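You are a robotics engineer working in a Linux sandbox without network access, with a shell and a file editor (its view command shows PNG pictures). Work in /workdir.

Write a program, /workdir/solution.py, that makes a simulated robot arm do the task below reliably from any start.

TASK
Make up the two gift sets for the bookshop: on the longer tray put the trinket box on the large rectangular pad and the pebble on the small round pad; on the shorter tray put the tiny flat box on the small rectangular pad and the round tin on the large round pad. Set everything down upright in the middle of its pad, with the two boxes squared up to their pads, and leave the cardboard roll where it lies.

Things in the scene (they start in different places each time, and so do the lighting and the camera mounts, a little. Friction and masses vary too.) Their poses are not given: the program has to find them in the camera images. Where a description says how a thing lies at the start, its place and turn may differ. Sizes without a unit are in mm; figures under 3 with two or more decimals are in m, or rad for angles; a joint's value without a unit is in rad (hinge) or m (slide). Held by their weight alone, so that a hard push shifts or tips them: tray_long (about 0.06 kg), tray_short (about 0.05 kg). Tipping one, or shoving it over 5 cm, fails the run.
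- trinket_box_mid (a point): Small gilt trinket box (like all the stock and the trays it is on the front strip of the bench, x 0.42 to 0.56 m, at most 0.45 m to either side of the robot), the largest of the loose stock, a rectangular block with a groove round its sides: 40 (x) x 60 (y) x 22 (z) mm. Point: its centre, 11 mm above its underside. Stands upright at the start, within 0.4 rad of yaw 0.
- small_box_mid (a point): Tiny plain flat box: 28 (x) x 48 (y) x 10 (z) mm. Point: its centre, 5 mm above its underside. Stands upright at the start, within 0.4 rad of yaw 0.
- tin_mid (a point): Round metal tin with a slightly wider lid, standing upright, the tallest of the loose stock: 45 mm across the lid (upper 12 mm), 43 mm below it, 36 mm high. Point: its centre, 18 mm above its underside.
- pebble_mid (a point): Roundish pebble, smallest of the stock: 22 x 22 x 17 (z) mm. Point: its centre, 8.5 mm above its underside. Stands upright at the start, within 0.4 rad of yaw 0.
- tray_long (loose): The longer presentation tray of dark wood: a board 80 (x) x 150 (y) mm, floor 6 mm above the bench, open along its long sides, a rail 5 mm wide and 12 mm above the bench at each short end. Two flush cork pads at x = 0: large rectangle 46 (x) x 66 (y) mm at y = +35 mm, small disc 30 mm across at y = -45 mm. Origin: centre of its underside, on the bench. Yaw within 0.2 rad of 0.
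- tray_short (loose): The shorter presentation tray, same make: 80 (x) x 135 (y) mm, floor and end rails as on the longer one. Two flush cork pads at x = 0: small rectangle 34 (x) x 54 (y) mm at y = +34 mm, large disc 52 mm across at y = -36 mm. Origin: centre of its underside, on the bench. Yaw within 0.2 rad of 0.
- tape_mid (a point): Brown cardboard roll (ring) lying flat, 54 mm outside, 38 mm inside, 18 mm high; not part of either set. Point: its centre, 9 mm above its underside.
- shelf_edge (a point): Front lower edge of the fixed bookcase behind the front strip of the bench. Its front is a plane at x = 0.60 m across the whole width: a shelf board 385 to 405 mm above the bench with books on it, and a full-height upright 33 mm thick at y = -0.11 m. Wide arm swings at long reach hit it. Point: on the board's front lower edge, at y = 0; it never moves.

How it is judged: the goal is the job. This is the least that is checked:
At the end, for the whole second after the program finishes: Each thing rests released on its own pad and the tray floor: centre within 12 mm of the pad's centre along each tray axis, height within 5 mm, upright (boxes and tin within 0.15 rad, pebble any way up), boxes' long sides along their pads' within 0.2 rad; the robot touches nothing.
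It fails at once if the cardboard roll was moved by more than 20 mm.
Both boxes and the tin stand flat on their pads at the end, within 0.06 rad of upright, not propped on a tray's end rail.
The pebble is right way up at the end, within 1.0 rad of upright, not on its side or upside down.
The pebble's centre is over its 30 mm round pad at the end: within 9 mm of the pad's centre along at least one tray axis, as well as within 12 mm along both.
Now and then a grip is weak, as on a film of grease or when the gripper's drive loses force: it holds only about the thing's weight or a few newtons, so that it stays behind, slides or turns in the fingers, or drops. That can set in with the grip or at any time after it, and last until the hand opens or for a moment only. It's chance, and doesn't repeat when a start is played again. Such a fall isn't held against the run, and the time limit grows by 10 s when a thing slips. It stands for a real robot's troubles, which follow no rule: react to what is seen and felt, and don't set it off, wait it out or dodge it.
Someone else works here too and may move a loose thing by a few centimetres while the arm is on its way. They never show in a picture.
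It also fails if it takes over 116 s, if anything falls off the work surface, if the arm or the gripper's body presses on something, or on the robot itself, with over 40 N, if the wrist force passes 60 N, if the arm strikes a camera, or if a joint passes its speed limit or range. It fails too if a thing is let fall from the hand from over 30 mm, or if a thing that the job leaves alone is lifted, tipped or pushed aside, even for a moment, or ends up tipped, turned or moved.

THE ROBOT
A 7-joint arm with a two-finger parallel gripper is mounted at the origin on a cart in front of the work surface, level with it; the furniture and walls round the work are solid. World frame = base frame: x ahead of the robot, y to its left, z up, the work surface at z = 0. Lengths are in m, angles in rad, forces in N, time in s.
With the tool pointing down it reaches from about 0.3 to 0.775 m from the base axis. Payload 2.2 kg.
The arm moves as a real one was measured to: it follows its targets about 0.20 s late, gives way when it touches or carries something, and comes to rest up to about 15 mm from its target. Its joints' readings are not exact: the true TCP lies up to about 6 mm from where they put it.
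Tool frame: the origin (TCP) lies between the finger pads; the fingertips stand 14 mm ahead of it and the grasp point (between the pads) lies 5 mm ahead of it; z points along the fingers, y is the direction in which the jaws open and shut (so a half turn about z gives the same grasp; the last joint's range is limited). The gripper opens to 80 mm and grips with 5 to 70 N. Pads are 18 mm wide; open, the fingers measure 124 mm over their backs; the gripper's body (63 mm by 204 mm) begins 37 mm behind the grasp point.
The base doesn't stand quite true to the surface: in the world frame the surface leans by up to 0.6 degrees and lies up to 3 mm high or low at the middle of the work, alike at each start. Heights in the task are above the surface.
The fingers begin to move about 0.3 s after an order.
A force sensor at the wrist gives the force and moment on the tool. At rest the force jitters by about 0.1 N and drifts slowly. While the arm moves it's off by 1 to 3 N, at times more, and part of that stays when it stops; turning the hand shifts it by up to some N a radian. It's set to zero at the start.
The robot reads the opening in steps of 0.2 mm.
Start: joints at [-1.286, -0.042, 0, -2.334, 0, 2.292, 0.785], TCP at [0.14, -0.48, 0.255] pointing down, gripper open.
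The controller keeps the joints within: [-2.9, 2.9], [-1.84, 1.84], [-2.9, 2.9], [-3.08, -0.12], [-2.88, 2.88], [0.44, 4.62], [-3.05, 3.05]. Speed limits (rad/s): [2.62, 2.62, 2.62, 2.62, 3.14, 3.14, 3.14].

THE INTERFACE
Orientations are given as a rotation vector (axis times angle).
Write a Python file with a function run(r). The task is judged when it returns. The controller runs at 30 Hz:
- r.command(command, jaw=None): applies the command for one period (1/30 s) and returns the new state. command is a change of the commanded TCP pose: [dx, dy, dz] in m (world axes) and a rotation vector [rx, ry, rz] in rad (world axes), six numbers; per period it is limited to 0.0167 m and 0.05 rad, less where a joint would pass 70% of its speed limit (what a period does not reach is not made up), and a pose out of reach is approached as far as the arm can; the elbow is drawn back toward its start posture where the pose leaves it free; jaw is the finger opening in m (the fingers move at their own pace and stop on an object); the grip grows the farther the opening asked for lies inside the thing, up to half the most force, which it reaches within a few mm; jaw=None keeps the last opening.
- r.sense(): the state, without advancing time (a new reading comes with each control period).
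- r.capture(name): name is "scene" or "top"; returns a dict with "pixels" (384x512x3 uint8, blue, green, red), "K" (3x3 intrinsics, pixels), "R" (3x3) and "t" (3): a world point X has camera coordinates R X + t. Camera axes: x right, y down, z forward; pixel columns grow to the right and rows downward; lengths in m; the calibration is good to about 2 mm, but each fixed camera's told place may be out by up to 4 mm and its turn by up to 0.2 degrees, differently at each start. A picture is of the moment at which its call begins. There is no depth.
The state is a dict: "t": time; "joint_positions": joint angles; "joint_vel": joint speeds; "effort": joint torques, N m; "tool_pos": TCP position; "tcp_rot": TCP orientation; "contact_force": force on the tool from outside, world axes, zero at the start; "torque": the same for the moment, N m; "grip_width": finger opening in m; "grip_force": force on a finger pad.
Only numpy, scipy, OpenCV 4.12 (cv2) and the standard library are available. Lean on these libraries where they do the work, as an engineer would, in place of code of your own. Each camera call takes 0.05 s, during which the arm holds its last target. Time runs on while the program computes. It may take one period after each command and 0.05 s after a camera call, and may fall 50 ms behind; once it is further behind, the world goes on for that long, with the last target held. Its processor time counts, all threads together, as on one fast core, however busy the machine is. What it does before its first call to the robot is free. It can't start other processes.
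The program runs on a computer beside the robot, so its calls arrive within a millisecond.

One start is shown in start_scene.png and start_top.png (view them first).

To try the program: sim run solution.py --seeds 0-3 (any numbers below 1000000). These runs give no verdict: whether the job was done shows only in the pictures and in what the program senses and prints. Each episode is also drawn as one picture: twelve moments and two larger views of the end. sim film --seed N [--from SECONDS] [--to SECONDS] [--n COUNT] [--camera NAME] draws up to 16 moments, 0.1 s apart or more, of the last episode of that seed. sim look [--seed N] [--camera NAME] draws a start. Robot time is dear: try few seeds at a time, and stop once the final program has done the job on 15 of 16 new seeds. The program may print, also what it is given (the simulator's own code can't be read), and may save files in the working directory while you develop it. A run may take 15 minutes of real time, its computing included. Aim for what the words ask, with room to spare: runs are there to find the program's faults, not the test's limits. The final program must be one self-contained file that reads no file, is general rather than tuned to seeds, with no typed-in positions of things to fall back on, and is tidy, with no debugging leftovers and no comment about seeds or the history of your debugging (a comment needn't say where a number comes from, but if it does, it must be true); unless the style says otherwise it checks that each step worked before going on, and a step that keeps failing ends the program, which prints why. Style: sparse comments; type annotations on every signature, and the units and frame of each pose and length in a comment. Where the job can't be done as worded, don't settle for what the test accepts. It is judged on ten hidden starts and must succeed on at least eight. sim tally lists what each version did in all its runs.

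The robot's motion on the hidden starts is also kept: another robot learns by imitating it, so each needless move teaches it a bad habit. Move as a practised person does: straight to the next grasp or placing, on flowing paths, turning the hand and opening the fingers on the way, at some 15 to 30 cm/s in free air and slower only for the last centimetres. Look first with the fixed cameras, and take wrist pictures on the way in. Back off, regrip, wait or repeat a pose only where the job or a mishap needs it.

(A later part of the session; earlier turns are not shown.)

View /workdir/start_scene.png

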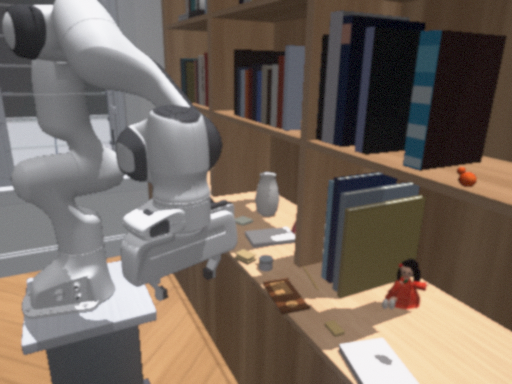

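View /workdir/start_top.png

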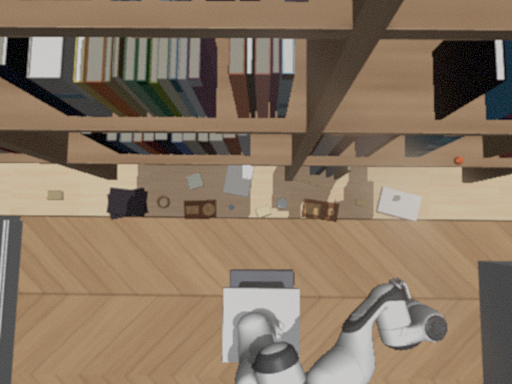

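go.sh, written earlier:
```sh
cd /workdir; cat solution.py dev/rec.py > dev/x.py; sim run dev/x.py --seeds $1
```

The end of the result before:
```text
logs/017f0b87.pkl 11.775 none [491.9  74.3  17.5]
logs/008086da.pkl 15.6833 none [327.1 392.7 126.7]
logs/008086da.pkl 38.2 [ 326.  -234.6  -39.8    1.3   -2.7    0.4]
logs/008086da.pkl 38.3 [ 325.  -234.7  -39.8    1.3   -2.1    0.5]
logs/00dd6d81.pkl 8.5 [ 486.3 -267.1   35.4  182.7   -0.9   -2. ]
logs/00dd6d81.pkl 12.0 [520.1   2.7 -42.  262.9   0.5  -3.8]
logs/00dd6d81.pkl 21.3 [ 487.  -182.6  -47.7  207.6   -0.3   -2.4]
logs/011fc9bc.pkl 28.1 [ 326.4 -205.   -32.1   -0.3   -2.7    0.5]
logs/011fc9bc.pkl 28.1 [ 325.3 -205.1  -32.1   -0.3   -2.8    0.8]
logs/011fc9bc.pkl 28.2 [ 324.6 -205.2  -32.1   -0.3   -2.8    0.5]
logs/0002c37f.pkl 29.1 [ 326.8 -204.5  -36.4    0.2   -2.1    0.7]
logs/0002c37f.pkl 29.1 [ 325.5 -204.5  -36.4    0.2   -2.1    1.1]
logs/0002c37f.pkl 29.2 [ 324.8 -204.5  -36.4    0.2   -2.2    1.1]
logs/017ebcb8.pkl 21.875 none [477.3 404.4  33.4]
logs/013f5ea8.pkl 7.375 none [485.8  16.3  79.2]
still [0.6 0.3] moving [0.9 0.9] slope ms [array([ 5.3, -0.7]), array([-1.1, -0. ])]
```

```bash
cd /workdir && wc -l solution.py && sed -n 1,480p solution.py
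```

```bash
cd /workdir && sed -n 480,1000p solution.py; cat dev/go.sh; sim tally
```

```text
1035 solution.py
"""Make up two gift sets: put four things on the pads of two trays.

Lengths are in m, angles in rad, times in s and forces in N unless marked px.
A pose is (x, y, yaw) in the world frame, as the top camera sees it.
A stance is (x, y, height of the fingertips above the bench, yaw of the tool's
x axis) in the world frame, as the joints read it; the hand always points down.
"""
from __future__ import annotations

from collections import deque
from dataclasses import dataclass, field
from itertools import permutations, product
from typing import Any, Callable, Iterable, Sequence

import cv2
import numpy as np
from scipy.ndimage import gaussian_filter1d, map_coordinates
from scipy.optimize import least_squares
from scipy.spatial.transform import Rotation
from scipy.special import ndtr

Array = np.ndarray
Size = tuple[float, float, float]

PERIOD = 1 / 30
FLOOR, RAIL = 0.006, 0.012  # m above a tray's underside
TIPS = 0.014  # m from the TCP to the fingertips
BODY = 0.046  # m from the fingertips to the gripper's body
CAP_BACK, CAP_ACROSS = 0.273, 0.063  # m: the wrist's dark cap, behind the TCP
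CAP_TO_TCP = np.array([[-0.0028, 0.0024], [-0.005, -0.008]])  # m in world (x, y), and per m of y
LEAN = 0.007  # rad, the bench's rise along world y
BLUR = 0.65  # px
YAW_ARM = 0.2  # m of path that one rad of turn counts as
ROOM = 0.010  # m of clearance wanted round the hand
CREEP = 0.028  # m/s over the last centimetre
FIRM = 15.0  # N on a pad
ATTEMPTS = 5

# Tint (log green/red and log blue/green, less the bench's), its spread, and brightness.
MATERIALS = {
    "bench": (0.0, 0.0, 0.009, 0.005, 1.0),
    "wood": (-0.22, -0.11, 0.07, 0.04, 0.35),
    "cork": (-0.06, -0.10, 0.025, 0.02, 1.0),
    "gilt": (0.03, -0.03, 0.025, 0.014, 1.0),
    "olive": (0.03, -0.09, 0.015, 0.016, 1.0),
    "metal": (0.09, 0.17, 0.05, 0.03, 1.0),
    "stone": (0.28, 0.27, 0.09, 0.07, 0.8),
    "card": (-0.035, -0.055, 0.03, 0.02, 0.8),
}


class Failure(Exception):
    """The job cannot go on."""


# ---------------------------------------------------------------- geometry

def rectangle(x: float, y: float, at: Sequence[float] = (0, 0)) -> Array:
    return np.array([[x, y], [-x, y], [-x, -y], [x, -y]]) / 2 + at


def disc(across: float, at: Sequence[float] = (0, 0), corners: int = 16) -> Array:
    angles = np.linspace(0, 2 * np.pi, corners, endpoint=False)
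    return 0.505 * across * np.c_[np.cos(angles), np.sin(angles)] + at


def prism(outline: Array, *heights: float) -> Array:
    return np.vstack([np.c_[outline, np.full(len(outline), z)] for z in heights])


def turn(yaw: float) -> Array:
    return np.array([[np.cos(yaw), -np.sin(yaw)], [np.sin(yaw), np.cos(yaw)]])


def wrap(angle: float, period: float = np.pi) -> float:
    return (angle + period / 2) % period - period / 2


def placed(points: Array, pose: Array) -> Array:
    """Points from a thing's frame to the world frame."""
    out = np.array(points, float)
    out[..., :2] = out[..., :2] @ turn(pose[2]).T + pose[:2]
    return out


def relative(point: Array, pose: Array) -> Array:
    """A world (x, y) in a thing's frame."""
    return (point[..., :2] - pose[:2]) @ turn(pose[2])


def resample(line: Array, step: float) -> Array:
    along = np.r_[0, np.cumsum(np.linalg.norm(np.diff(line, axis=0), axis=1) + 1e-9)]
    at = np.linspace(0, along[-1], int(along[-1] / step) + 2)
    return np.stack([np.interp(at, along, column) for column in line.T], 1)


def fence(outline: Array, height: float) -> Array:
    """Closely spaced points along the top edge of an upright outline."""
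    return prism(resample(np.vstack([outline, outline[:1]]), 0.004), height)


def cover(outline: Array, pixels: Array, blur: float = BLUR) -> Array:
    """The share of each pixel that lies in the outline's convex hull (all in px)."""
    corners = outline[cv2.convexHull(outline.astype(np.float32), returnPoints=False)[:, 0]]
    along = np.roll(corners, -1, 0) - corners
    normals = along[:, ::-1] * [1, -1] / (np.hypot(*along.T)[:, None] + 1e-9)
    return ndtr(((normals * corners).sum(1)[:, None] - normals @ pixels.T).min(0) / blur)


def edges(corners: Array, spacing: float = 0.005) -> tuple[Array, Array]:
    """Points on the sides of a level outline, away from sharp corners, and outward normals."""
    points, normals = [], []
    for a, b in zip(corners, np.roll(corners, -1, 0)):
        length = np.linalg.norm(b - a)
        count = max(round(length / spacing), 1)
        side = a + np.outer((np.arange(count) + 0.5) / count, b - a)
        points.append(side[1:-1] if count > 3 else side)
        normals.append(np.tile(np.array([b[1] - a[1], a[0] - b[0], 0]) / length, (len(points[-1]), 1)))
    return np.vstack(points), np.vstack(normals)


# The fixed bookcase where it is at the hand's height: its upright, and the row of books beside it.
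BOOKCASE = np.vstack([fence(rectangle(0.06, width, (front + 0.03, y)), 1.0) for front, y, width in (
    (0.600, -0.110, 0.033), (0.630, -0.235, 0.070), (0.620, -0.288, 0.036), (0.610, -0.316, 0.020))])


# ------------------------------------------------------------------ things

@dataclass(eq=False)
class Thing:
    name: str
    size: Size  # m, own frame
    parts: list[tuple[str, Array]]  # material and convex solid, m from the middle of the underside
    round: bool = False
    needed: bool = True  # False for a thing that is only to be avoided
    pose: Array = field(default_factory=lambda: np.zeros(3))
    base: float = 0.0  # m, underside above the bench
    known: bool = False

    def solids(self, pose: Array) -> list[tuple[str, Array]]:
        return [(material, placed(p, pose) + [0, 0, self.base]) for material, p in self.parts]

    def points(self, pose: Array) -> Array:
        return np.vstack([p for _, p in self.solids(pose)])

    @property
    def top(self) -> float:
        return self.base + self.size[2]

    def obstacle(self) -> Array:
        outline = disc(self.size[0]) if self.round else rectangle(*self.size[:2])
        return placed(fence(outline, self.top), self.pose)


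class Tray(Thing):
    def __init__(self, name: str, length: float, box_pad: Array, round_pad: Array) -> None:
        rails = [("wood", prism(rectangle(0.08, 0.005, (0, side * (length - 0.005) / 2)), 0, RAIL))
                 for side in (1, -1)]
        super().__init__(name, (0.08, length, RAIL), [
            ("wood", prism(rectangle(0.08, length), 0, FLOOR)),
            ("cork", prism(box_pad, FLOOR)), ("cork", prism(round_pad, FLOOR)), *rails])
        self.empty: tuple[Picture, Array] | None = None  # a picture of it bare, and its pose there
        self.rim = edges(prism(rectangle(0.08, length), FLOOR))
        self.pads = [edges(prism(pad, FLOOR)) for pad in (box_pad, round_pad)]

    def carries(self, pose: Array) -> bool:
        return bool(np.all(np.abs(relative(pose, self.pose)) < np.array(self.size[:2]) / 2))

    def obstacle(self) -> Array:
        rails = [fence(p[:4, :2], RAIL) for _, p in self.parts[3:]]
        return placed(np.vstack([fence(rectangle(*self.size[:2]), FLOOR), *rails]), self.pose)

    def outline(self, pose: Array, eye: Array) -> tuple[Array, Array]:
        """Edges seen from `eye`, in the tray's frame, with normals toward their bright side."""
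        points, normals = self.rim
        facing = ((relative(eye, pose) - points[:, :2]) * normals[:, :2]).sum(1) > 0
        points = np.c_[points[:, :2], np.where(facing, 0, np.where(normals[:, 1], RAIL, FLOOR))]
        return (np.vstack([points, *(p for p, _ in self.pads)]),
                np.vstack([normals, *(-n for _, n in self.pads)]))


@dataclass(eq=False)
class Job:
    thing: Thing
    tray: Tray
    pad: float  # m along the tray's y axis
    holds: tuple[float, ...]  # m, fingertips above the thing's underside, best first
    slack: float  # m that the thing may lie toward the tray's end from the pad's middle
    tries: int = 0

    def goal(self) -> Array:
        """The pad's middle, erring by 1 mm away from the rail."""
        along = self.pad - 0.001 * np.sign(self.pad)
        return np.r_[placed(np.array([0, along]), self.tray.pose), self.tray.pose[2]]

    def done(self) -> bool:
        across, along = relative(self.thing.pose, self.tray.pose) - [0, self.pad]
        square = self.thing.round or abs(wrap(self.thing.pose[2] - self.tray.pose[2])) < 0.12
        return abs(across) < 0.007 and -0.007 < along * np.sign(self.pad) < self.slack and square


def box(name: str, material: str, size: Size) -> Thing:
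    return Thing(name, size, [(material, prism(rectangle(*size[:2]), 0, size[2]))])


def catalogue() -> tuple[list[Thing], list[Job]]:
    """Everything on the bench, the easiest to tell apart first, and the four jobs."""
    long = Tray("longer tray", 0.150, rectangle(0.046, 0.066, (0, 0.035)), disc(0.030, (0, -0.045)))
    short = Tray("shorter tray", 0.135, rectangle(0.034, 0.054, (0, 0.034)), disc(0.052, (0, -0.036)))
    tin = Thing("tin", (0.045, 0.045, 0.036), [("metal", prism(disc(0.044), 0, 0.036))], round=True)
    ball = np.vstack([prism(disc(0.022 * np.cos(a)), 0.0085 * (1 + np.sin(a)))
                      for a in (-1.1, -0.5, 0, 0.5, 1.1)])
    pebble = Thing("pebble", (0.022, 0.022, 0.017), [("stone", ball)], round=True)
    flat = box("flat box", "olive", (0.028, 0.048, 0.010))
    ring = [("card", prism(disc(0.054), 0, 0.018)), ("bench", prism(disc(0.036), 0.009))]
    roll = Thing("cardboard roll", (0.054, 0.054, 0.018), ring, round=True, needed=False)
    trinket = box("trinket box", "gilt", (0.040, 0.060, 0.022))
    jobs = [Job(trinket, long, 0.035, (0.007, 0.011), 0.004), Job(pebble, long, -0.045, (0.004,), 0.007),
            Job(flat, short, 0.034, (0.0035,), 0.0037), Job(tin, short, -0.036, (0.015,), 0.004)]
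    return [long, short, tin, pebble, flat, roll, trinket], jobs


# ------------------------------------------------------------------ vision

class Camera:
    def __init__(self, shot: dict[str, Any]) -> None:
        self.K, self.R, self.t = (np.asarray(shot[key], float) for key in "KRt")
        self.eye = -self.R.T @ self.t
        self.R = self.R @ [[1, 0, 0], [0, 1, 0], [0, LEAN, 1]]  # heights count from the bench

    def project(self, points: Array) -> Array:
        p = (points @ self.R.T + self.t) @ self.K.T
        return p[..., :2] / p[..., 2:]

    def plane(self, z: float, frame: Array) -> Array:
        """The homography to px from level coordinates at height z; `frame` takes those to world (x, y, 1)."""
        return self.K @ np.c_[self.R[:, :2], self.R[:, 2] * z + self.t] @ frame

    def flatten(self, image: Array, xs: Array, ys: Array, z: float) -> Array:
        """The image on a world grid at height z: rows along xs, columns along ys."""
        grid = np.array([[0, xs[1] - xs[0], xs[0]], [ys[1] - ys[0], 0, ys[0]], [0, 0, 1]])
        return cv2.warpPerspective(image, self.plane(z, grid), (len(ys), len(xs)),
                                   flags=cv2.INTER_LINEAR | cv2.WARP_INVERSE_MAP)

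    def displacement(self, thing: Thing, pose: Array) -> Array:
        """How far, in px, `pose` lies from the thing's own."""
        return self.project(np.r_[pose[:2], thing.top]) - self.project(np.r_[thing.pose[:2], thing.top])

    def hides(self, solids: list[Array], points: Array, margin: float) -> bool:
        """Whether any of the solids comes within `margin` px of the points."""
        pixels = self.project(points)
        return any(cover(self.project(solid), pixels, margin).max() > ndtr(-1) for solid in solids)


class Picture(Camera):
    """The bench strip in one camera, as brightness and as a tint that shadows do not change."""

    def __init__(self, shots: list[dict[str, Any]]) -> None:
        super().__init__(shots[0])
        strip = self.project(prism(rectangle(0.46, 1.3, (0.44, 0)), 0, 0.1))
        (left, top), (right, bottom) = np.maximum(strip.min(0), 0).astype(int), strip.max(0).astype(int)
        self.K = self.K - np.outer([left, top, 0], [0, 0, 1])
        image = np.mean([shot["pixels"][top:bottom, left:right] for shot in shots], 0, dtype=np.float32)
        self.light = image.mean(2)
        self.noise = np.float32(3.4 / np.sqrt(len(shots))) / (image[..., 1:2] + 8)
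        self.clear = np.ones_like(self.light)
        self.grid = np.indices(self.light.shape, float)[::-1].transpose(1, 2, 0)
        self.tint = self.less_bench(np.log(image + 8))

    def less_bench(self, log: Array) -> Array:
        """Colour ratios less those of the bare bench at the same brightness."""
        raw = np.dstack([log[..., 1] - log[..., 2], log[..., 0] - log[..., 1], log[..., 1]])
        bench = self.flatten(raw, np.arange(0.45, 0.58, 0.005), np.arange(-0.46, 0.46, 0.005), 0).reshape(-1, 3)
        bench = bench[(bench[:, 0] > -0.25) & (bench[:, 1] < -0.08)]  # neither the trays nor anything grey
        bench = bench[np.abs(bench[:, 1] - np.median(bench[:, 1])) < 0.04]
        curve = np.median(bench[np.argsort(bench[:, 2])][len(bench) % 24:].reshape(24, -1, 3), axis=1)
        return np.dstack([raw[..., i] - np.interp(raw[..., 2], curve[:, 2], curve[:, i])
                          for i in (0, 1)]).astype(np.float32)

    def bench_edge(self) -> float:
        """World x of the bench's front edge, just behind the dark line that its front face makes."""
        xs = np.arange(0.40, 0.48, 0.001)
        profile = np.median(self.flatten(self.light, xs, np.arange(-0.45, 0.45, 0.004), 0), axis=1)
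        return float(xs[np.argmax(gaussian_filter1d(profile, 2, order=2))]) + 0.002

    def clutter(self, things: list[Thing]) -> Array:
        """World points on the edges of the papers and books that lie about."""
        xs, ys = np.arange(0.44, 0.66, 0.004), np.arange(-0.54, 0.54, 0.004)
        odd = (self.tint[..., 1] - self.backdrop(things)[..., 1]) * self.clear
        mask = cv2.morphologyEx(np.uint8(self.flatten(odd, xs, ys, 0) > 0.07), cv2.MORPH_OPEN, np.ones((5, 5)))
        i, j = np.nonzero(mask - cv2.erode(mask, np.ones((3, 3))))
        return prism(np.c_[xs[i], ys[j]], 0.02)

    def sample(self, image: Array, pixels: Array) -> Array:
        return map_coordinates(image, [pixels[..., 1], pixels[..., 0]], order=1)

    def hide(self, solids: Iterable[Array]) -> None:
        for solid in solids:
            hull = cv2.convexHull(np.round(self.project(solid) * 16).astype(np.int32))
            cv2.fillConvexPoly(self.clear, hull, 0, shift=4)

    def window(self, points: Array, margin: int) -> tuple[slice, slice]:
        pixels = self.project(points)
        low = np.maximum(pixels.min(0) - margin, 0).astype(int)
        high = np.maximum(pixels.max(0) + margin + 1, 0).astype(int)
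        return slice(low[1], high[1]), slice(low[0], high[0])

    def backdrop(self, things: list[Thing]) -> Array:
        """The material expected at each pixel, with these things on the bench."""
        out = np.tile(np.float32(MATERIALS["bench"]), (*self.clear.shape, 1))
        for thing in sorted(things, key=lambda t: (t.base, -np.linalg.norm(t.pose[:2] - self.eye[:2]))):
            for material, solid in thing.solids(thing.pose):
                window = self.window(solid, 3)
                grid = self.grid[window]
                share = cover(self.project(solid), grid.reshape(-1, 2)).reshape(*grid.shape[:2], 1)
                *tint, light = MATERIALS[material]
                out[window] += share * (light * np.r_[tint, 1] - out[window])
            if isinstance(thing, Tray) and thing.empty and np.allclose(thing.empty[0].eye, self.eye):
                self.paste_empty(thing, out)
        out[..., :4] /= out[..., 4:]
        return out

    def paste_empty(self, tray: Tray, out: Array) -> None:
        """Put the bare tray's photographed tint, times its brightness, where the tray is now."""
        photo, pose = tray.empty
        then, now = (np.vstack([np.c_[turn(p[2]), p[:2]], [0, 0, 1]]) for p in (pose, tray.pose))
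        window = self.window(tray.points(tray.pose), 2)
        grid = self.grid[window]
        source = cv2.perspectiveTransform(grid, photo.plane(FLOOR, then) @ np.linalg.inv(self.plane(FLOOR, now)))
        tint = cv2.remap(photo.tint, np.float32(source), None, cv2.INTER_LINEAR)
        on = cover(self.project(tray.points(tray.pose)), grid.reshape(-1, 2)).reshape(grid.shape[:2]) > 0.05
        out[window][on, :2] = tint[on] * out[window][on, 4:]

    def share(self, thing: Thing, pose: Array, pixels: Array, blur: float = BLUR) -> Array:
        body, *holes = (cover(self.project(solid), pixels, blur) for _, solid in thing.solids(pose))
        return body * (1 - sum(holes))

    def in_view(self, thing: Thing) -> float:
        """The share of the thing's silhouette that is not blanked."""
        points = thing.points(thing.pose)
        window = self.window(points, 1)
        share = cover(self.project(points), self.grid[window].reshape(-1, 2))
        return float(share @ self.clear[window].ravel() / (share.sum() + 1e-9))

    def match(self, image: Array, z: float, template: Callable[[Array, float], Array], half: Array,
              centre: Array, reach: Sequence[float], yaws: Iterable[float]) -> tuple[Array, float]:
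        """The best pose and score of a template that is drawn on a world grid at height z."""
        step = 0.0025
        inner = np.ceil(half / step).astype(int)
        outer = inner + np.ceil(np.array(reach) / step).astype(int)
        xs, ys = (centre[i] + step * np.arange(-outer[i], outer[i] + 1) for i in (0, 1))
        spots = centre + step * (np.indices(2 * inner + 1).transpose(1, 2, 0) - inner)
        flat = self.flatten(image, xs, ys, z)
        results = []
        for yaw in yaws:
            scores = cv2.matchTemplate(flat, np.float32(template(spots, yaw)), cv2.TM_CCORR)
            _, score, _, (j, i) = cv2.minMaxLoc(scores)
            results.append((np.array([xs[i + inner[0]], ys[j + inner[1]], yaw]), score))
        return max(results, key=lambda result: result[1])

    def search(self, thing: Thing, back: Array, centre: Array, reach: Sequence[float],
               yaws: Iterable[float]) -> tuple[Array, float]:
        """Where the thing's colour best fills its silhouette and leaves a rim round it empty."""
        blur = 0.8 if thing.round else thing.size[0] / 0.032  # px
        seen = cv2.GaussianBlur(self.tint, (0, 0), blur)
        z = thing.base + thing.size[2] / 2

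        def density(material: Array) -> Array:
            variance = material[..., 2:4] ** 2 + (self.noise / (3.5 * blur)) ** 2
            return np.exp(-0.5 * ((seen - material[..., :2]) ** 2 / variance).sum(-1)) / np.sqrt(variance.prod(-1))

        def template(spots: Array, yaw: float) -> Array:
            pixels = self.project(prism(spots.reshape(-1, 2), z))
            inside = self.share(thing, np.r_[centre, yaw], pixels, 0.3).reshape(spots.shape[:2])
            rim = cv2.dilate(inside, np.ones((9, 9))) - cv2.dilate(inside, np.ones((3, 3)))
            return inside / inside.sum() - rim / rim.sum()

        own = density(np.float32(MATERIALS[thing.parts[0][0]]))
        belief = own / (own + density(cv2.GaussianBlur(back, (0, 0), blur)) + 5) * self.clear
        half = np.hypot(*thing.size[:2]) / 2 + 0.012 + thing.size[2] / 2 * np.abs(centre - self.eye[:2]) / self.eye[2]
        return self.match(belief, z, template, half, centre, reach, yaws)

    def refine(self, thing: Thing, back: Array, start: Array) -> Array:
        """Fit the thing's blurred silhouette to the tint."""
        points = thing.points(start)
        window = self.window(points, 4)
        grid = self.grid[window]
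        near = cover(self.project(points), grid.reshape(-1, 2), 2).reshape(grid.shape[:2]) > 0.06
        use = near & (self.clear[window] > 0)
        pixels, seen, behind = grid[use], self.tint[window][use], back[window][use]
        trust = 1 / np.sqrt(self.noise[window][use] ** 2 + behind[:, 2:4] ** 2 / 4 + 0.008 ** 2)
        units = np.diag([0.001, 0.001, 0.02])[:2 if thing.round else 3]
        light = MATERIALS[thing.parts[0][0]][4]
        origin = np.full(len(units), 10.0)  # away from zero, as the solver's steps are relative

        def residual(x: Array) -> Array:
            share = self.share(thing, start + (x - origin) @ units, pixels)[:, None]
            share = share * light / (share * light + (1 - share) * behind[:, 4:])
            a, b = trust * share, trust * (seen - (1 - share) * behind[:, :2])
            return (a * (a * b).sum(0) / ((a * a).sum(0) + 1) - b).ravel()

        fit = least_squares(residual, origin, loss="soft_l1", f_scale=2, diff_step=0.02,
                            xtol=3e-3, ftol=1e-3, max_nfev=8)
        return start + (fit.x - origin) @ units

    def search_edges(self, points: Array, normals: Array, centre: Array, reach: Sequence[float],
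                     yaws: Iterable[float]) -> Array:
        """Where the brightness best rises along the normals of a level outline."""
        z = float(np.median(points[:, 2]))
        log = cv2.GaussianBlur(np.log(self.light + 8), (0, 0), 0.5)
        axes = self.project(np.r_[centre, z] + 0.003 * np.eye(3)[:2]) - self.project(np.r_[centre, z])
        slope = np.dstack(np.gradient(log)[::-1]) @ np.float32(axes.T)
        slope *= (self.clear / np.hypot(np.linalg.norm(slope, axis=2), 0.06))[..., None]

        def template(spots: Array, yaw: float) -> Array:
            cells = (placed(points[:, :2], np.r_[centre, yaw]) - spots[0, 0]) / (spots[1, 1] - spots[0, 0])
            out = np.zeros(spots.shape)
            np.add.at(out, tuple(np.round(cells).astype(int).T), normals[:, :2] @ turn(yaw).T)
            return out

        half = np.full(2, np.linalg.norm(points[:, :2], axis=1).max() + 0.003)
        return self.match(slope, z, template, half, centre, reach, yaws)[0]

    def refine_edges(self, points: Array, normals: Array, pose: Array) -> tuple[Array, float]:
        """Fit an outline to the nearest brightness steps; also the share of it that was found."""
        steps = np.arange(-2.5, 2.51, 0.25)  # px
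        for _ in range(2):
            at = self.project(placed(points, pose))
            along = self.project(placed(points + 0.001 * np.cross(normals, [0, 0, 1]), pose)) - at
            across = along[:, ::-1] * [1, -1] / np.linalg.norm(along, axis=1, keepdims=True)
            across *= np.sign(((self.project(placed(points + 0.001 * normals, pose)) - at) * across).sum(1))[:, None]
            profile = self.sample(self.light, at[:, None] + steps[:, None] * across[:, None])
            rise = profile[:, 4:] - profile[:, :-4]
            weight = np.maximum(rise - 0.7 * rise.max(1, keepdims=True), 0) + 1e-9
            found = at + across * (weight @ steps[2:-2] / weight.sum(1))[:, None]
            good = (self.sample(self.clear, at) > 0.99) & (rise.max(1) > 0.12 * profile.mean(1))
            if good.sum() < 12:
                return pose, 0.0
            start = pose
            fit = least_squares(
                lambda p: np.r_[((self.project(placed(points, p)) - found) * across).sum(1)[good], p[2] - start[2]],
                start, loss="cauchy", f_scale=0.4, x_scale=[0.001, 0.001, 0.02], ftol=1e-3, max_nfev=8)
            pose = fit.x
        return pose, float((np.abs(fit.fun[:-1]) < 0.7).sum() / len(points))

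    def cap_offset(self, state: dict[str, Any]) -> Array | None:
        """World (x, y) of the TCP, judged by the wrist's cap, less where the joints put it."""
        centre = state["tool_pos"] + Rotation.from_rotvec(state["tcp_rot"]).apply([0, 0, -CAP_BACK])
        points, normals = edges(prism(disc(CAP_ACROSS, corners=36), centre[2] - LEAN * centre[1]))
        pose, found = self.refine_edges(
            points, normals, self.search_edges(points, normals, centre[:2], (0.018, 0.018), [0.0]))
        return pose[:2] - centre[:2] + [1, centre[1]] @ CAP_TO_TCP if found > 0.7 else None


# --------------------------------------------------------------------- arm

class Arm:
    """Follows a reference stance, and makes up for the offset that joint friction leaves."""

    # Per joint: offset along x (m), twist about x, offset along z (m); modified Denavit-Hartenberg.
    LINKS = ((0, 0, 0.333), (0, -np.pi / 2, 0), (0, np.pi / 2, 0.316), (0.0825, np.pi / 2, 0),
             (-0.0825, -np.pi / 2, 0.384), (0, np.pi / 2, 0), (0.088, np.pi / 2, 0))
    # A spring-and-friction model of the arm's servo, matched to logged moves.
    JOINT_SPRING = np.diag([40, 30, 50, 25, 35, 25, 10])  # N m/rad
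    TOOL_SPRING = np.diag([185, 185, 185, 5.7, 5.7, 5.7])  # N/m, N m/rad
    DRY = np.array([0.37, 0.77, 0.0, 0.85, 0.63, 0.25, 0.22])  # N m
    VISCOUS = np.array([1.5, 4.0, 4.8, 3.3, 5.8, 1.9, 0.6])  # N m s/rad
    DELAY, LAG, VISCOUS_LAG, INERTIA = 0.105, 0.159, 0.09, 0.0118  # s, s, s, s^2
    BALL = np.array([p / np.linalg.norm(p) for p in product((-1, 0, 1), repeat=3) if any(p)])

    def __init__(self, robot: Any) -> None:
        self.robot = robot
        self.state = robot.sense()
        self.reference = np.zeros(4)
        self.reference = self.stance()
        self.sent_position = np.array(self.state["tool_pos"])
        self.sent_rotation = Rotation.from_rotvec(self.state["tcp_rot"])
        self.model, self.velocity = self.reference.copy(), np.zeros(4)
        self.history = deque([np.r_[self.state["t"], self.model]], maxlen=8)
        self.expected = self.reference[:3].copy()
```

```text
        self.expected = self.reference[:3].copy()
        self.trim = np.array([0, 0, 0.002])  # m, world axes
        self.speed = 0.0  # m/s along the path
        self.jaw: float | None = None
        self.forces = deque([self.state["contact_force"]], maxlen=10)

    @staticmethod
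    def level(y: float) -> float:
        """World z that the TCP reads when the fingertips touch the bench (measured by touch)."""
        return 0.0132 + LEAN * y + 0.008 * y ** 2

    def stance(self) -> Array:
        x, y, z = self.state["tool_pos"]
        axis = Rotation.from_rotvec(self.state["tcp_rot"]).apply([1, 0, 0])
        yaw = self.reference[3] + wrap(np.arctan2(axis[1], axis[0]) - self.reference[3], 2 * np.pi)
        return np.array([x, y, z - self.level(y), yaw])

    def joints(self, angles: Array) -> tuple[Array, Array]:
        """World origins and axes of the seven joints."""
        turns = Rotation.from_euler("XZ", np.c_[[twist for _, twist, _ in self.LINKS], angles]).as_matrix()
        rotation, origin, origins, axes = np.eye(3), np.zeros(3), [], []
        for (a, _, d), matrix in zip(self.LINKS, turns):
            origin, rotation = origin + a * rotation[:, 0], rotation @ matrix
            origin = origin + d * rotation[:, 2]
            origins.append(origin)
            axes.append(rotation[:, 2])
        return np.array(origins), np.array(axes)

    def solids(self) -> list[Array]:
        """Convex world solids that contain the arm, with a margin."""
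        state = self.robot.sense()
        (_, shoulder, _, elbow, _, wrist, flange), (*_, axle, down) = self.joints(state["joint_positions"])
        capsules = [(shoulder, elbow, 0.11), (elbow, wrist - 0.05 * axle, 0.085),
                    (wrist, wrist - 0.08 * axle, 0.066), (wrist, flange, 0.064),
                    (flange - 0.035 * down, flange + 0.10 * down, 0.055)]
        reach = state["grip_width"] / 2 + 0.008
        hand = [prism(rectangle(0.071, 0.212), TIPS - BODY + 0.003, -0.13),
                *(prism(rectangle(0.026, 0.024, (0, side * reach)), TIPS + 0.003, TIPS - BODY) for side in (1, -1))]
        tool = Rotation.from_rotvec(state["tcp_rot"])
        return ([np.vstack([a + radius * self.BALL, b + radius * self.BALL]) for a, b, radius in capsules]
                + [state["tool_pos"] + tool.apply(part) for part in hand])

    def friction_lead(self) -> Array:
        """The world offset (m, rad) by which the target must lead to overcome joint friction."""
        origins, axes = self.joints(self.state["joint_positions"])
        jacobian = np.vstack([np.cross(axes, self.state["tool_pos"] - origins).T, axes.T])
        twist = np.r_[self.velocity[:3], 0, 0, self.velocity[3]]
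        rates = np.insert(np.linalg.solve(np.delete(jacobian, 2, 1), twist), 2, 0)
        torque = self.DRY * np.tanh(rates / 0.012) + self.VISCOUS * rates
        spring = self.JOINT_SPRING + jacobian.T @ self.TOOL_SPRING @ jacobian
        return jacobian @ np.linalg.solve(spring, torque) - self.VISCOUS_LAG * twist

    def advance_model(self, until: float) -> None:
        count = max(round((until - self.history[-1][0]) * 120), 0)
        for _ in range(count):
            self.velocity += (self.reference - self.model - self.LAG * self.velocity) / self.INERTIA / 120
            self.model += self.velocity / 120
        if count:
            self.history.append(np.r_[until, self.model])

    def step(self, reference: Array) -> None:
        now = self.robot.sense()["t"]
        self.advance_model(now)
        self.reference = np.array(reference)
        self.advance_model(now + PERIOD)
        lead = self.friction_lead()
        shift = reference[:3] + [0, 0, self.level(reference[1])] + self.trim + lead[:3] - self.sent_position
        target = Rotation.from_rotvec(lead[3:]) * Rotation.from_euler("xz", [np.pi, reference[3]])
        twist = (target * self.sent_rotation.inv()).as_rotvec()
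        shift *= min(1.0, 0.0165 / (np.linalg.norm(shift) + 1e-9))
        twist *= min(1.0, 0.0495 / (np.linalg.norm(twist) + 1e-9))
        self.sent_position += shift
        self.sent_rotation = Rotation.from_rotvec(twist) * self.sent_rotation
        self.state = self.robot.command(np.r_[shift, twist], jaw=self.jaw)
        self.forces.append(self.state["contact_force"])
        times, *columns = np.array(self.history).T
        self.expected = np.array([np.interp(self.state["t"] - self.DELAY, times, c) for c in columns[:3]])
        if self.speed:
            gain = 0.08 if self.speed < 0.13 else 0.01
            self.trim = np.clip(self.trim + gain * (self.expected - self.stance()[:3]), -0.015, 0.015)

    def hold(self, seconds: float, until: Callable[[], bool] = bool) -> bool:
        self.speed = 0.0
        for _ in range(round(seconds / PERIOD)):
            self.step(self.reference)
            if until():
                return True
        return False

    def stop_here(self, axes: slice) -> None:
        """Draw the reference back to where the hand is, so that it stops pressing."""
        self.reference[axes] = self.model[axes] = self.stance()[axes]
        self.velocity[axes] = self.speed = 0.0

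    def follow(self, path: Array, end: Callable[[], Array], watch: Callable[[float], bool]) -> str:
        """Run along the stances, bending toward `end()`. `watch` gets the level distance left and may stop it."""
        along = np.r_[0, np.cumsum(np.linalg.norm(np.diff(path, axis=0) * [1, 1, 1, YAW_ARM], axis=1))]
        done, bend = 0.0, np.zeros(4)
        while done < along[-1]:
            braking = np.sqrt(CREEP ** 2 + 2 * 0.22 * (along[-1] - done))
            self.speed = min(0.27, self.speed + 0.45 * PERIOD, braking)
            done += self.speed * PERIOD
            bend += 0.15 * (end() - path[-1] - bend)
            stance = np.array([np.interp(done, along, column) for column in path.T])
            self.step(stance + bend)
            if np.linalg.norm(self.forces[-1] - np.median(np.array(self.forces)[:6], axis=0)) > 8:
                self.stop_here(slice(4))
                return "blocked"
            if watch(float(np.linalg.norm(path[-1, :2] - stance[:2]))):
                return "stopped"
        return "arrived"

    def lower(self, stance: Array, within: float) -> bool:
        """Creep down until `within` of the stance; True if something stops the hand first."""
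        resting = np.median(np.array(self.forces)[:, 2])
        self.speed = CREEP
        while self.expected[2] > stance[2] + within or self.reference[2] > stance[2] + 1e-4:
            self.step(self.reference + np.clip(stance - self.reference, -CREEP * PERIOD, CREEP * PERIOD))
            if min(self.forces[-1][2], self.forces[-2][2]) - resting > 2.2:
                self.stop_here(slice(2, 3))
                return True
        self.speed = 0.0
        return False


# ---------------------------------------------------------------- planning

def clearance(stances: Array, obstacles: Array, jaw: float | None = None) -> Array:
    """Per stance, the level gap to the obstacles from the hand's body, and its fingers if `jaw` is given."""
    stances = stances[..., None, :]
    offset = obstacles[:, :2] - stances[..., :2]
    cos, sin = np.cos(stances[..., 3]), np.sin(stances[..., 3])
    x = np.abs(offset[..., 0] * cos + offset[..., 1] * sin)
    y = np.abs(offset[..., 1] * cos - offset[..., 0] * sin)
    above = obstacles[:, 2] - stances[..., 2]
    gaps = np.where(above > BODY - 0.003, np.maximum(x - 0.0315, y - 0.102), 1.0)
    if jaw is not None:
        thick = np.clip(0.011 + 0.4 * above, 0.011, 0.022)
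        gaps = np.minimum(gaps, np.where(above > -0.002, np.maximum(x - 0.011, y - jaw / 2 - thick), 1.0))
    return gaps.min(-1, initial=1.0)


def route(start: Array, end: Array, cruise: float) -> Array:
    """Up, across and down in one curve, kept off the robot's base and the bookcase."""
    u = np.linspace(0, 1, 32)
    across = start + np.outer(u, end - start)
    across[:, 2] = np.interp(u, [0, 0.85], [max(start[2], cruise), max(end[2], cruise)])
    radius = np.linalg.norm(across[:, :2], axis=1)
    across[:, :2] *= np.maximum(min(0.42, radius[0], radius[-1]) / radius, 1)[:, None]
    retreats = np.arange(0, 0.1, 0.004)
    tried = across - np.outer(retreats, [1, 0, 0, 0])[:, None]
    needed = retreats[(clearance(tried, BOOKCASE[::2]) < ROOM + 0.005)[:-1].sum(0)]
    scale = np.array([1, 1, 1, YAW_ARM])
    apart = np.abs(u - u[:, None]) * np.linalg.norm((end - start) * scale)
    eased = gaussian_filter1d((needed - 0.35 * apart).max(1), 1, mode="nearest")
    across[1:-1, 0] -= np.maximum(eased, needed)[1:-1]
    line = resample(np.vstack([start, across, end]) * scale, 0.002)
    padded = np.pad(line, ((40, 40), (0, 0)), mode="reflect", reflect_type="odd")
    return gaussian_filter1d(padded, 8, axis=0)[40:-40] / scale


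@dataclass
class Grip:
    yaw: float  # rad, world frame
    width: float  # m across the thing
    jaw: float  # m, opening on the way down
    hold: float  # m, fingertips above the thing's underside
    end_yaw: float  # rad, world frame, at the setting down
    end_jaw: float  # m, opening to let go
    gap: float = 0.0  # m, least clearance
    cost: float = 0.0


def within_wrist_range(pose: Array, yaw: float) -> bool:
    return abs(np.pi / 4 + np.arctan2(pose[1], pose[0]) - yaw) < 2.65


# --------------------------------------------------------------------- job

class Drift:
    """A measured two-number error that changes slowly along the bench."""

    def __init__(self) -> None:
        self.samples: list[Array] = []

    def add(self, y: float, error: Array) -> None:
        self.samples.append(np.r_[y, error])

    def at(self, y: float) -> Array:
        if not self.samples:
            return np.zeros(2)
        samples = np.array(self.samples)
        distance = samples[:, 0] - y
        weight = 1 / np.hypot(1, distance / 0.15)
        rows = np.vstack([np.c_[weight, weight * distance], [0, 0.08]])
        return np.linalg.lstsq(rows, np.vstack([weight[:, None] * samples[:, 1:], [0, 0]]), rcond=None)[0][0]


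class Bench:
    """Where everything is, kept up to date from the two cameras."""

    def __init__(self, robot: Any, arm: Arm, things: list[Thing]) -> None:
        self.robot, self.arm, self.things = robot, arm, things
        self.trays = [thing for thing in things if isinstance(thing, Tray)]
        self.held: Thing | None = None
        self.hand_eye = Drift()  # m: where the top camera sees the hand, less where the joints put it
        self.side_error = Drift()  # px: where the scene camera sees a thing, less where it should
        self.looked_at = 0.0  # s
        shots = [robot.capture("top") for _ in range(3)]
        self.top = Camera(shots[0])
        picture = Picture(shots)
        self.edge = picture.bench_edge()
        picture.hide([self.off_bench()])
        self.survey(picture)
        self.clutter = picture.clutter(things)
        near = min(self.trays, key=lambda tray: tray.pose[1])
        side = Picture([robot.capture("scene")])
        pose = self.find(near, side, 0.04)
        if pose is not None:
            self.side_error.add(near.pose[1], side.displacement(near, pose))

    def off_bench(self) -> Array:
        return prism(rectangle(0.3, 1.4, (self.edge - 0.148, 0)), 0)

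    def others(self, thing: Thing | None = None) -> list[Thing]:
        return [other for other in self.things if other.known and other not in (thing, self.held)]

    def find(self, thing: Thing, picture: Picture, reach: float | None) -> Array | None:
        """The thing's pose, within `reach` of its last one or else anywhere on the strip."""
        centre, span = (thing.pose[:2], (reach, reach)) if reach else (np.array([0.525, 0]), (0.08, 0.48))
        if isinstance(thing, Tray):
            yaws = np.arange(-0.42, 0.43, 0.07) + (thing.pose[2] if reach else 0)
            pose = picture.search_edges(*thing.outline(thing.pose, picture.eye), centre, span, yaws)
            pose, found = picture.refine_edges(*thing.outline(pose, picture.eye), pose)
            self.dbg = found
            return pose if found > 0.3 else None
        yaws = thing.pose[2] + np.arange(-3, 4) * 0.2 if reach else np.arange(-8, 8) * np.pi / 16
        back = picture.backdrop(self.others(thing))
        pose, score = picture.search(thing, back, centre, span, [0.0] if thing.round else yaws)
        self.dbg = score
        if score < 0.2:
            return None
        thing.base = FLOOR if any(tray.carries(pose) for tray in self.trays) else 0.0
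        return picture.refine(thing, back, pose)

    def survey(self, picture: Picture) -> None:
        """Find everything in a picture that the arm does not cover."""
        for thing in self.things:
            if thing is self.held:
                continue
            pose = self.find(thing, picture, 0.06) if thing.known else None
            if pose is None:
                pose = self.find(thing, picture, None)
            if pose is not None:
                thing.pose, thing.known = pose, True
            elif thing.needed or not thing.known:
                raise Failure(f"cannot see the {thing.name}")
            if isinstance(thing, Tray) and thing.empty is None:
                thing.empty = picture, thing.pose

    def photograph(self, count: int = 1) -> tuple[Picture, list[Array]]:
        """A top picture with the arm and the floor blanked, and the arm's solids."""
        state, solids = self.robot.sense(), self.arm.solids()
        picture = Picture([self.robot.capture("top") for _ in range(count)])
        offset = picture.cap_offset(state) if state["tool_pos"][0] > 0.28 else None
        if offset is not None:
            self.hand_eye.add(state["tool_pos"][1], offset)
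        picture.hide([*solids, self.off_bench()])
        self.looked_at = state["t"]
        return picture, solids

    def glance(self, things: Iterable[Thing]) -> None:
        """Bring those of the things that the top camera can see up to date."""
        picture, solids = self.photograph()
        for thing in things:
            whole = not picture.hides(solids, thing.points(thing.pose), 0.5)
            is_tray = isinstance(thing, Tray)
            if not (whole or is_tray and picture.in_view(thing) > 0.6):
                continue
            pose = self.find(thing, picture, 0.06)
            if pose is not None and (is_tray or not picture.hides(solids, thing.points(pose), 0.1)):
                thing.pose = pose
            elif whole and thing.needed:
                thing.known = False

    def check_from_side(self, thing: Thing) -> None:
        """See under the hand, with the scene camera, that the thing is still where it was."""
        solids = self.arm.solids()
        picture = Picture([self.robot.capture("scene")])
        error = self.side_error.at(thing.pose[1])
        picture.K[:2, 2] += error
        is_tray = isinstance(thing, Tray)
        in_front = [other for other in self.others(thing) if other.pose[1] < thing.pose[1] and other.top > RAIL]
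        picture.hide([*solids, *(other.points(other.pose) for other in in_front)])
        if picture.in_view(thing) < (0.5 if is_tray else 0.75):
            print("DBG side hidden", thing.name)
            return
        pose = self.find(thing, picture, 0.06 if is_tray else 0.025)
        if pose is None:
            print("DBG side none", thing.name)
            thing.known = is_tray
            return
        shift = picture.displacement(thing, pose)
        print("DBG side", thing.name, shift.round(1), round(self.dbg, 2))
        # A thing's top and sides differ in tint, which makes its row less sure than its column.
        tall = picture.K[1, 1] * thing.size[2] / np.linalg.norm(np.r_[thing.pose[:2], 0] - picture.eye)
        if np.linalg.norm(shift / [1.8, 1.8 + 0.25 * tall]) > 1:
            thing.known = False
        elif is_tray:
            self.side_error.add(thing.pose[1], error + shift)

    def obstacles(self, thing: Thing, pose: Array) -> Array:
        points = np.vstack([BOOKCASE, self.clutter, *(other.obstacle() for other in self.others(thing))])
        return points[np.linalg.norm(points[:, :2] - pose[:2], axis=1) < 0.13]


class Worker:
    def __init__(self, robot: Any) -> None:
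        things, self.jobs = catalogue()
        self.arm = Arm(robot)
        self.bench = Bench(robot, self.arm, things)

    # -- planning

    def choose_grip(self, job: Job, start: Array, goal: Array, base: float) -> Grip:
        """The grip with the least turning that has room at both poses; `base` is the goal's height."""
        thing = job.thing
        here, there = self.bench.obstacles(thing, start), self.bench.obstacles(thing, goal)
        now = self.arm.reference[3]

        def fit(pose: Array, yaw: float, height: float, width: float, near: Array) -> tuple[float, float]:
            """Clearance and opening, which is narrowed where the fingers lack room."""
            stance = np.r_[pose[:2], height, yaw]
            jaw = min(width + 0.026, 0.08)
            if clearance(stance, near, jaw) < min(ROOM, clearance(stance, near)):
                jaw = width + 0.016
            return clearance(stance, near, jaw), jaw

        def price(gap: float, yaw: float, before: float) -> float:
            return 400 * max(ROOM - gap, 0) + 0.5 * abs(yaw - np.pi / 2) + 0.4 * abs(yaw - before)

        free = np.pi / 2 + np.arange(-7, 5) * np.pi / 12
        if thing.round:
            starts = [(yaw, thing.size[0], free) for yaw in free]
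        else:
            swing = wrap(goal[2] - start[2])
            starts = [(yaw, thing.size[1 - quarter % 2], yaw + swing + np.array([0, np.pi, -np.pi]))
                      for quarter in range(-3, 4) for yaw in [start[2] + quarter * np.pi / 2]]
        grips, ends = [], {}
        for (yaw, width, end_yaws), hold in product(starts, job.holds):
            if not within_wrist_range(start, yaw):
                continue
            gap, jaw = fit(start, yaw, thing.base + hold, width, here)
            for end_yaw in filter(lambda end: within_wrist_range(goal, end), end_yaws):
                if (end_yaw, hold) not in ends:
                    ends[end_yaw, hold] = fit(goal, end_yaw, base + hold, width, there)
                end_gap, end_jaw = ends[end_yaw, hold]
                cost = price(gap, yaw, now) + price(end_gap, end_yaw, yaw) + hold
                grips.append(Grip(yaw, width, jaw, hold, end_yaw, end_jaw, min(gap, end_gap), cost))
        return min(grips, key=lambda grip: grip.cost)

    def open_spot(self, job: Job) -> Array | None:
        """The nearest pose on the bare bench where a box can be taken across its width."""
        thing = job.thing
        spots = [np.array([x, thing.pose[1] + dy, 0.0])
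                 for x in self.bench.edge + np.array([0.04, 0.03]) for dy in np.arange(-0.08, 0.081, 0.01)]
        for spot in sorted(spots, key=lambda s: np.linalg.norm(s[:2] - thing.pose[:2])):
            near = self.bench.obstacles(thing, spot)
            if not any(tray.carries(spot) for tray in self.bench.trays) and all(
                    clearance(np.r_[spot[:2], job.holds[0], yaw], near, width + 0.016) > 0.006
                    for yaw, width in ((0, thing.size[1]), (np.pi / 2, thing.size[0]))):
                return spot
        return None

    def next_job(self) -> Job | None:
        """The first job of the shortest tour through those not yet done."""
        def length(order: Sequence[Job]) -> float:
            stops = [self.arm.reference[:2], *(p[:2] for job in order for p in (job.thing.pose, job.goal()))]
            return float(np.linalg.norm(np.diff(stops, axis=0), axis=1).sum())

        left = [job for job in self.jobs if not job.done()]
        return min(permutations(left), key=length)[0] if left else None

    # -- acting

    def stance_at(self, point: Array, height: float, yaw: float) -> Array:
        return np.r_[point[:2] - self.bench.hand_eye.at(point[1]), height, yaw]

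    def stand_back(self) -> None:
        """Draw the hand off the bench and look at everything."""
        x, y, _, yaw = self.arm.reference
        end = np.array([min(x, 0.325), y, 0.11, yaw])
        self.arm.follow(route(self.arm.reference, end, 0.072), end.copy, lambda _: False)
        self.arm.hold(0.2)
        self.bench.survey(self.bench.photograph(3)[0])

    def travel(self, end: Callable[[], Array], target: Thing, hang: float, jaw: float | None,
               trouble: Callable[[], bool]) -> str:
        """Move to just above `end()`, setting the jaw and looking at the target on the way."""
        arm, bench = self.arm, self.bench
        start, goal, seen = arm.reference.copy(), end(), target.pose.copy()
        low, high = sorted((start[1], goal[1]))
        tops = [thing.top for thing in bench.others() if low - 0.08 < thing.pose[1] < high + 0.08]
        cruise = min(max(max(tops, default=0) + hang + 0.028, goal[2] + 0.045), 0.072)
        above = np.array([0, 0, 0.010, 0])
        looked, checked = bench.top.hides(arm.solids(), target.points(seen), 2), False

        def watch(left: float) -> bool:
            nonlocal looked, checked
            if jaw is not None and arm.stance()[2] > min(start[2] + 0.025, cruise - 0.015):
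                arm.jaw = jaw
            if trouble():
                return True
            if not looked and left < 0.4 and bench.top.hides(arm.solids(), target.points(seen), 7):
                looked = True
                if arm.state["t"] > bench.looked_at + 0.5:
                    bench.glance(thing for thing in bench.others() if abs(thing.pose[1] - seen[1]) < 0.3)
            if not checked and np.linalg.norm(arm.stance()[:2] - goal[:2]) < 0.015:
                checked = True
                bench.check_from_side(target)
            moved = target.pose - seen
            turned = not target.round and abs(wrap(moved[2])) > 0.12
            return not target.known or np.linalg.norm(moved[:2]) > 0.005 or turned

        return arm.follow(route(start, goal + above, cruise), lambda: end() + above, watch)

    def grasp(self, thing: Thing, grip: Grip) -> bool:
        """Close the fingers, looking round meanwhile, and check that they hold the thing firmly."""
        arm = self.arm
        for _ in range(3):
            arm.jaw = 0.0
            arm.hold(0.2)
            self.bench.glance(self.bench.others(thing))
            arm.hold(0.9, lambda: arm.state["grip_force"] > FIRM or arm.state["grip_width"] < grip.width - 0.008)
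            fits = -0.006 < arm.state["grip_width"] - grip.width < 0.004
            if fits and arm.state["grip_force"] > FIRM:
                self.bench.held = thing
                return True
            print(f"the grip on the {thing.name} is weak" if fits else f"the fingers missed the {thing.name}")
            self.let_go(grip.jaw)
            if not fits:
                break
        thing.known = False
        return False

    def let_go(self, jaw: float) -> None:
        arm = self.arm
        arm.jaw, self.bench.held = jaw, None
        if not arm.hold(2.0, lambda: arm.state["grip_width"] > jaw - 0.010):
            raise Failure("the fingers do not open")

    def pick(self, job: Job, grip: Grip) -> bool:
        arm, thing = self.arm, job.thing

        def stance() -> Array:
            return self.stance_at(thing.pose, thing.base + grip.hold, grip.yaw)

        outcome = self.travel(stance, thing, 0, grip.jaw, bool)
        if outcome == "stopped":
            return False
        job.tries += 1
        if outcome == "blocked" or arm.lower(stance(), 0.005) and arm.stance()[2] > thing.top - 0.004:
            print(f"the hand met something on the way to the {thing.name}")
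            thing.known = False
            return False
        held = self.grasp(thing, grip)
        print(f"DBG {arm.state['t']:.1f} pick {thing.name} {thing.pose.round(4)} yaw {grip.yaw:.2f} gap {grip.gap:.3f} err {((arm.stance() - stance())*1000).round(1)} w {arm.state['grip_width']:.4f} f {arm.state['grip_force']:.1f}")
        return held

    def place(self, job: Job, grip: Grip, spot: Array | None) -> None:
        """Carry the thing to its pad, or to `spot` on the bench, and set it down."""
        arm, bench, thing, tray = self.arm, self.bench, job.thing, job.tray
        taken, planned = arm.stance(), tray.pose[2]
        hold, base = taken[2] - thing.base, FLOOR if spot is None else 0.0
        # The jaws centre the thing one way; along the pads it stays where it was taken.
        in_hand = relative(thing.pose[:2] - bench.hand_eye.at(taken[1]), taken[[0, 1, 3]]) * [1, 0]

        def lost() -> bool:
            return arm.state["grip_width"] < grip.width - 0.008

        def weak_at_lift() -> bool:
            return arm.state["grip_force"] < FIRM / 2 and np.linalg.norm((arm.reference - taken)[:3]) < 0.025

        def stance() -> Array:
            goal = job.goal() if spot is None else spot
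            yaw = grip.end_yaw + (tray.pose[2] - planned if spot is None else 0)
            return self.stance_at(goal[:2] - turn(yaw) @ in_hand, base + hold, yaw)

        for _ in range(ATTEMPTS):
            if not tray.known:
                self.stand_back()
            outcome = self.travel(stance, tray, hold, None, lambda: lost() or weak_at_lift())
            if outcome == "arrived":
                # A light press, short of where the fingertips would drag the tray should the thing slide.
                arm.lower(stance() - [0, 0, np.clip(hold - 0.002, 0, 0.0025), 0], 0.0015)
            elif weak_at_lift() and not lost():
                print(f"the grip on the {thing.name} gave way")
                arm.lower(taken, 0.002)
                if not lost():
                    self.let_go(grip.jaw)
                    arm.lower(taken, 0.005)
                    if not self.grasp(thing, grip):
                        return
            if lost():
                print(f"the {thing.name} slipped out of the fingers")
                arm.jaw, bench.held, thing.known = grip.jaw, None, False
                return
            off = arm.stance() - stance()
            if outcome != "stopped" and np.linalg.norm(off[:2]) < 0.008 and off[2] < thing.size[2]:
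                break
        else:
            raise Failure(f"cannot bring the {thing.name} to the {tray.name}")
        arm.jaw = grip.end_jaw
        arm.hold(2 * PERIOD)
        now = arm.stance()
        bench.glance(bench.others())
        print(f"DBG {arm.state['t']:.1f} place {thing.name} {outcome} err {((now - stance())*1000).round(1)} off {(bench.hand_eye.at(now[1])*1000).round(1)} inhand {in_hand[0]*1000:.1f}")
        self.let_go(grip.end_jaw)
        point = now[:2] + bench.hand_eye.at(now[1]) + turn(now[3]) @ in_hand
        thing.pose = np.r_[point, 0 if thing.round else wrap(thing.pose[2] + now[3] - grip.yaw)]
        thing.base = base
cd /workdir; cat solution.py dev/rec.py > dev/x.py; sim run dev/x.py --seeds $1
version 1, dev/cap.py: 2 runs, on seeds 0-1; peak wrist force 0 N, highest fall 0 mm, largest shift of a thing to be left alone 0 mm
version 2, dev/cap.py: 14 runs, on seeds 2-15; peak wrist force 0 N, highest fall 0 mm, largest shift of a thing to be left alone 0 mm
version 3, dev/x.py: 1 runs, on seeds 1; peak wrist force 34 N, highest fall 0 mm, largest shift of a thing to be left alone 0 mm
version 4, dev/x.py: 2 runs, on seeds 0-1; peak wrist force 8 N, highest fall 1 mm, largest shift of a thing to be left alone 0 mm
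version 5, dev/x.py: 2 runs, on seeds 2-3; peak wrist force 11 N, highest fall 0 mm, largest shift of a thing to be left alone 0 mm
version 6, dev/x.py: 3 runs, on seeds 4-6; peak wrist force 15 N, highest fall 0 mm, largest shift of a thing to be left alone 0 mm
version 7, dev/x.py: 4 runs, on seeds 8-11; peak wrist force 8 N, highest fall 0 mm, largest shift of a thing to be left alone 0 mm
version 8, dev/x.py: 6 runs, on seeds 12-17; peak wrist force 5 N, highest fall 0 mm, largest shift of a thing to be left alone 0 mm
version 9, dev/x.py: 8 runs, on seeds 18-25; peak wrist force 6 N, highest fall 1 mm, largest shift of a thing to be left alone 0 mm
The program as it stands hasn't run.
```

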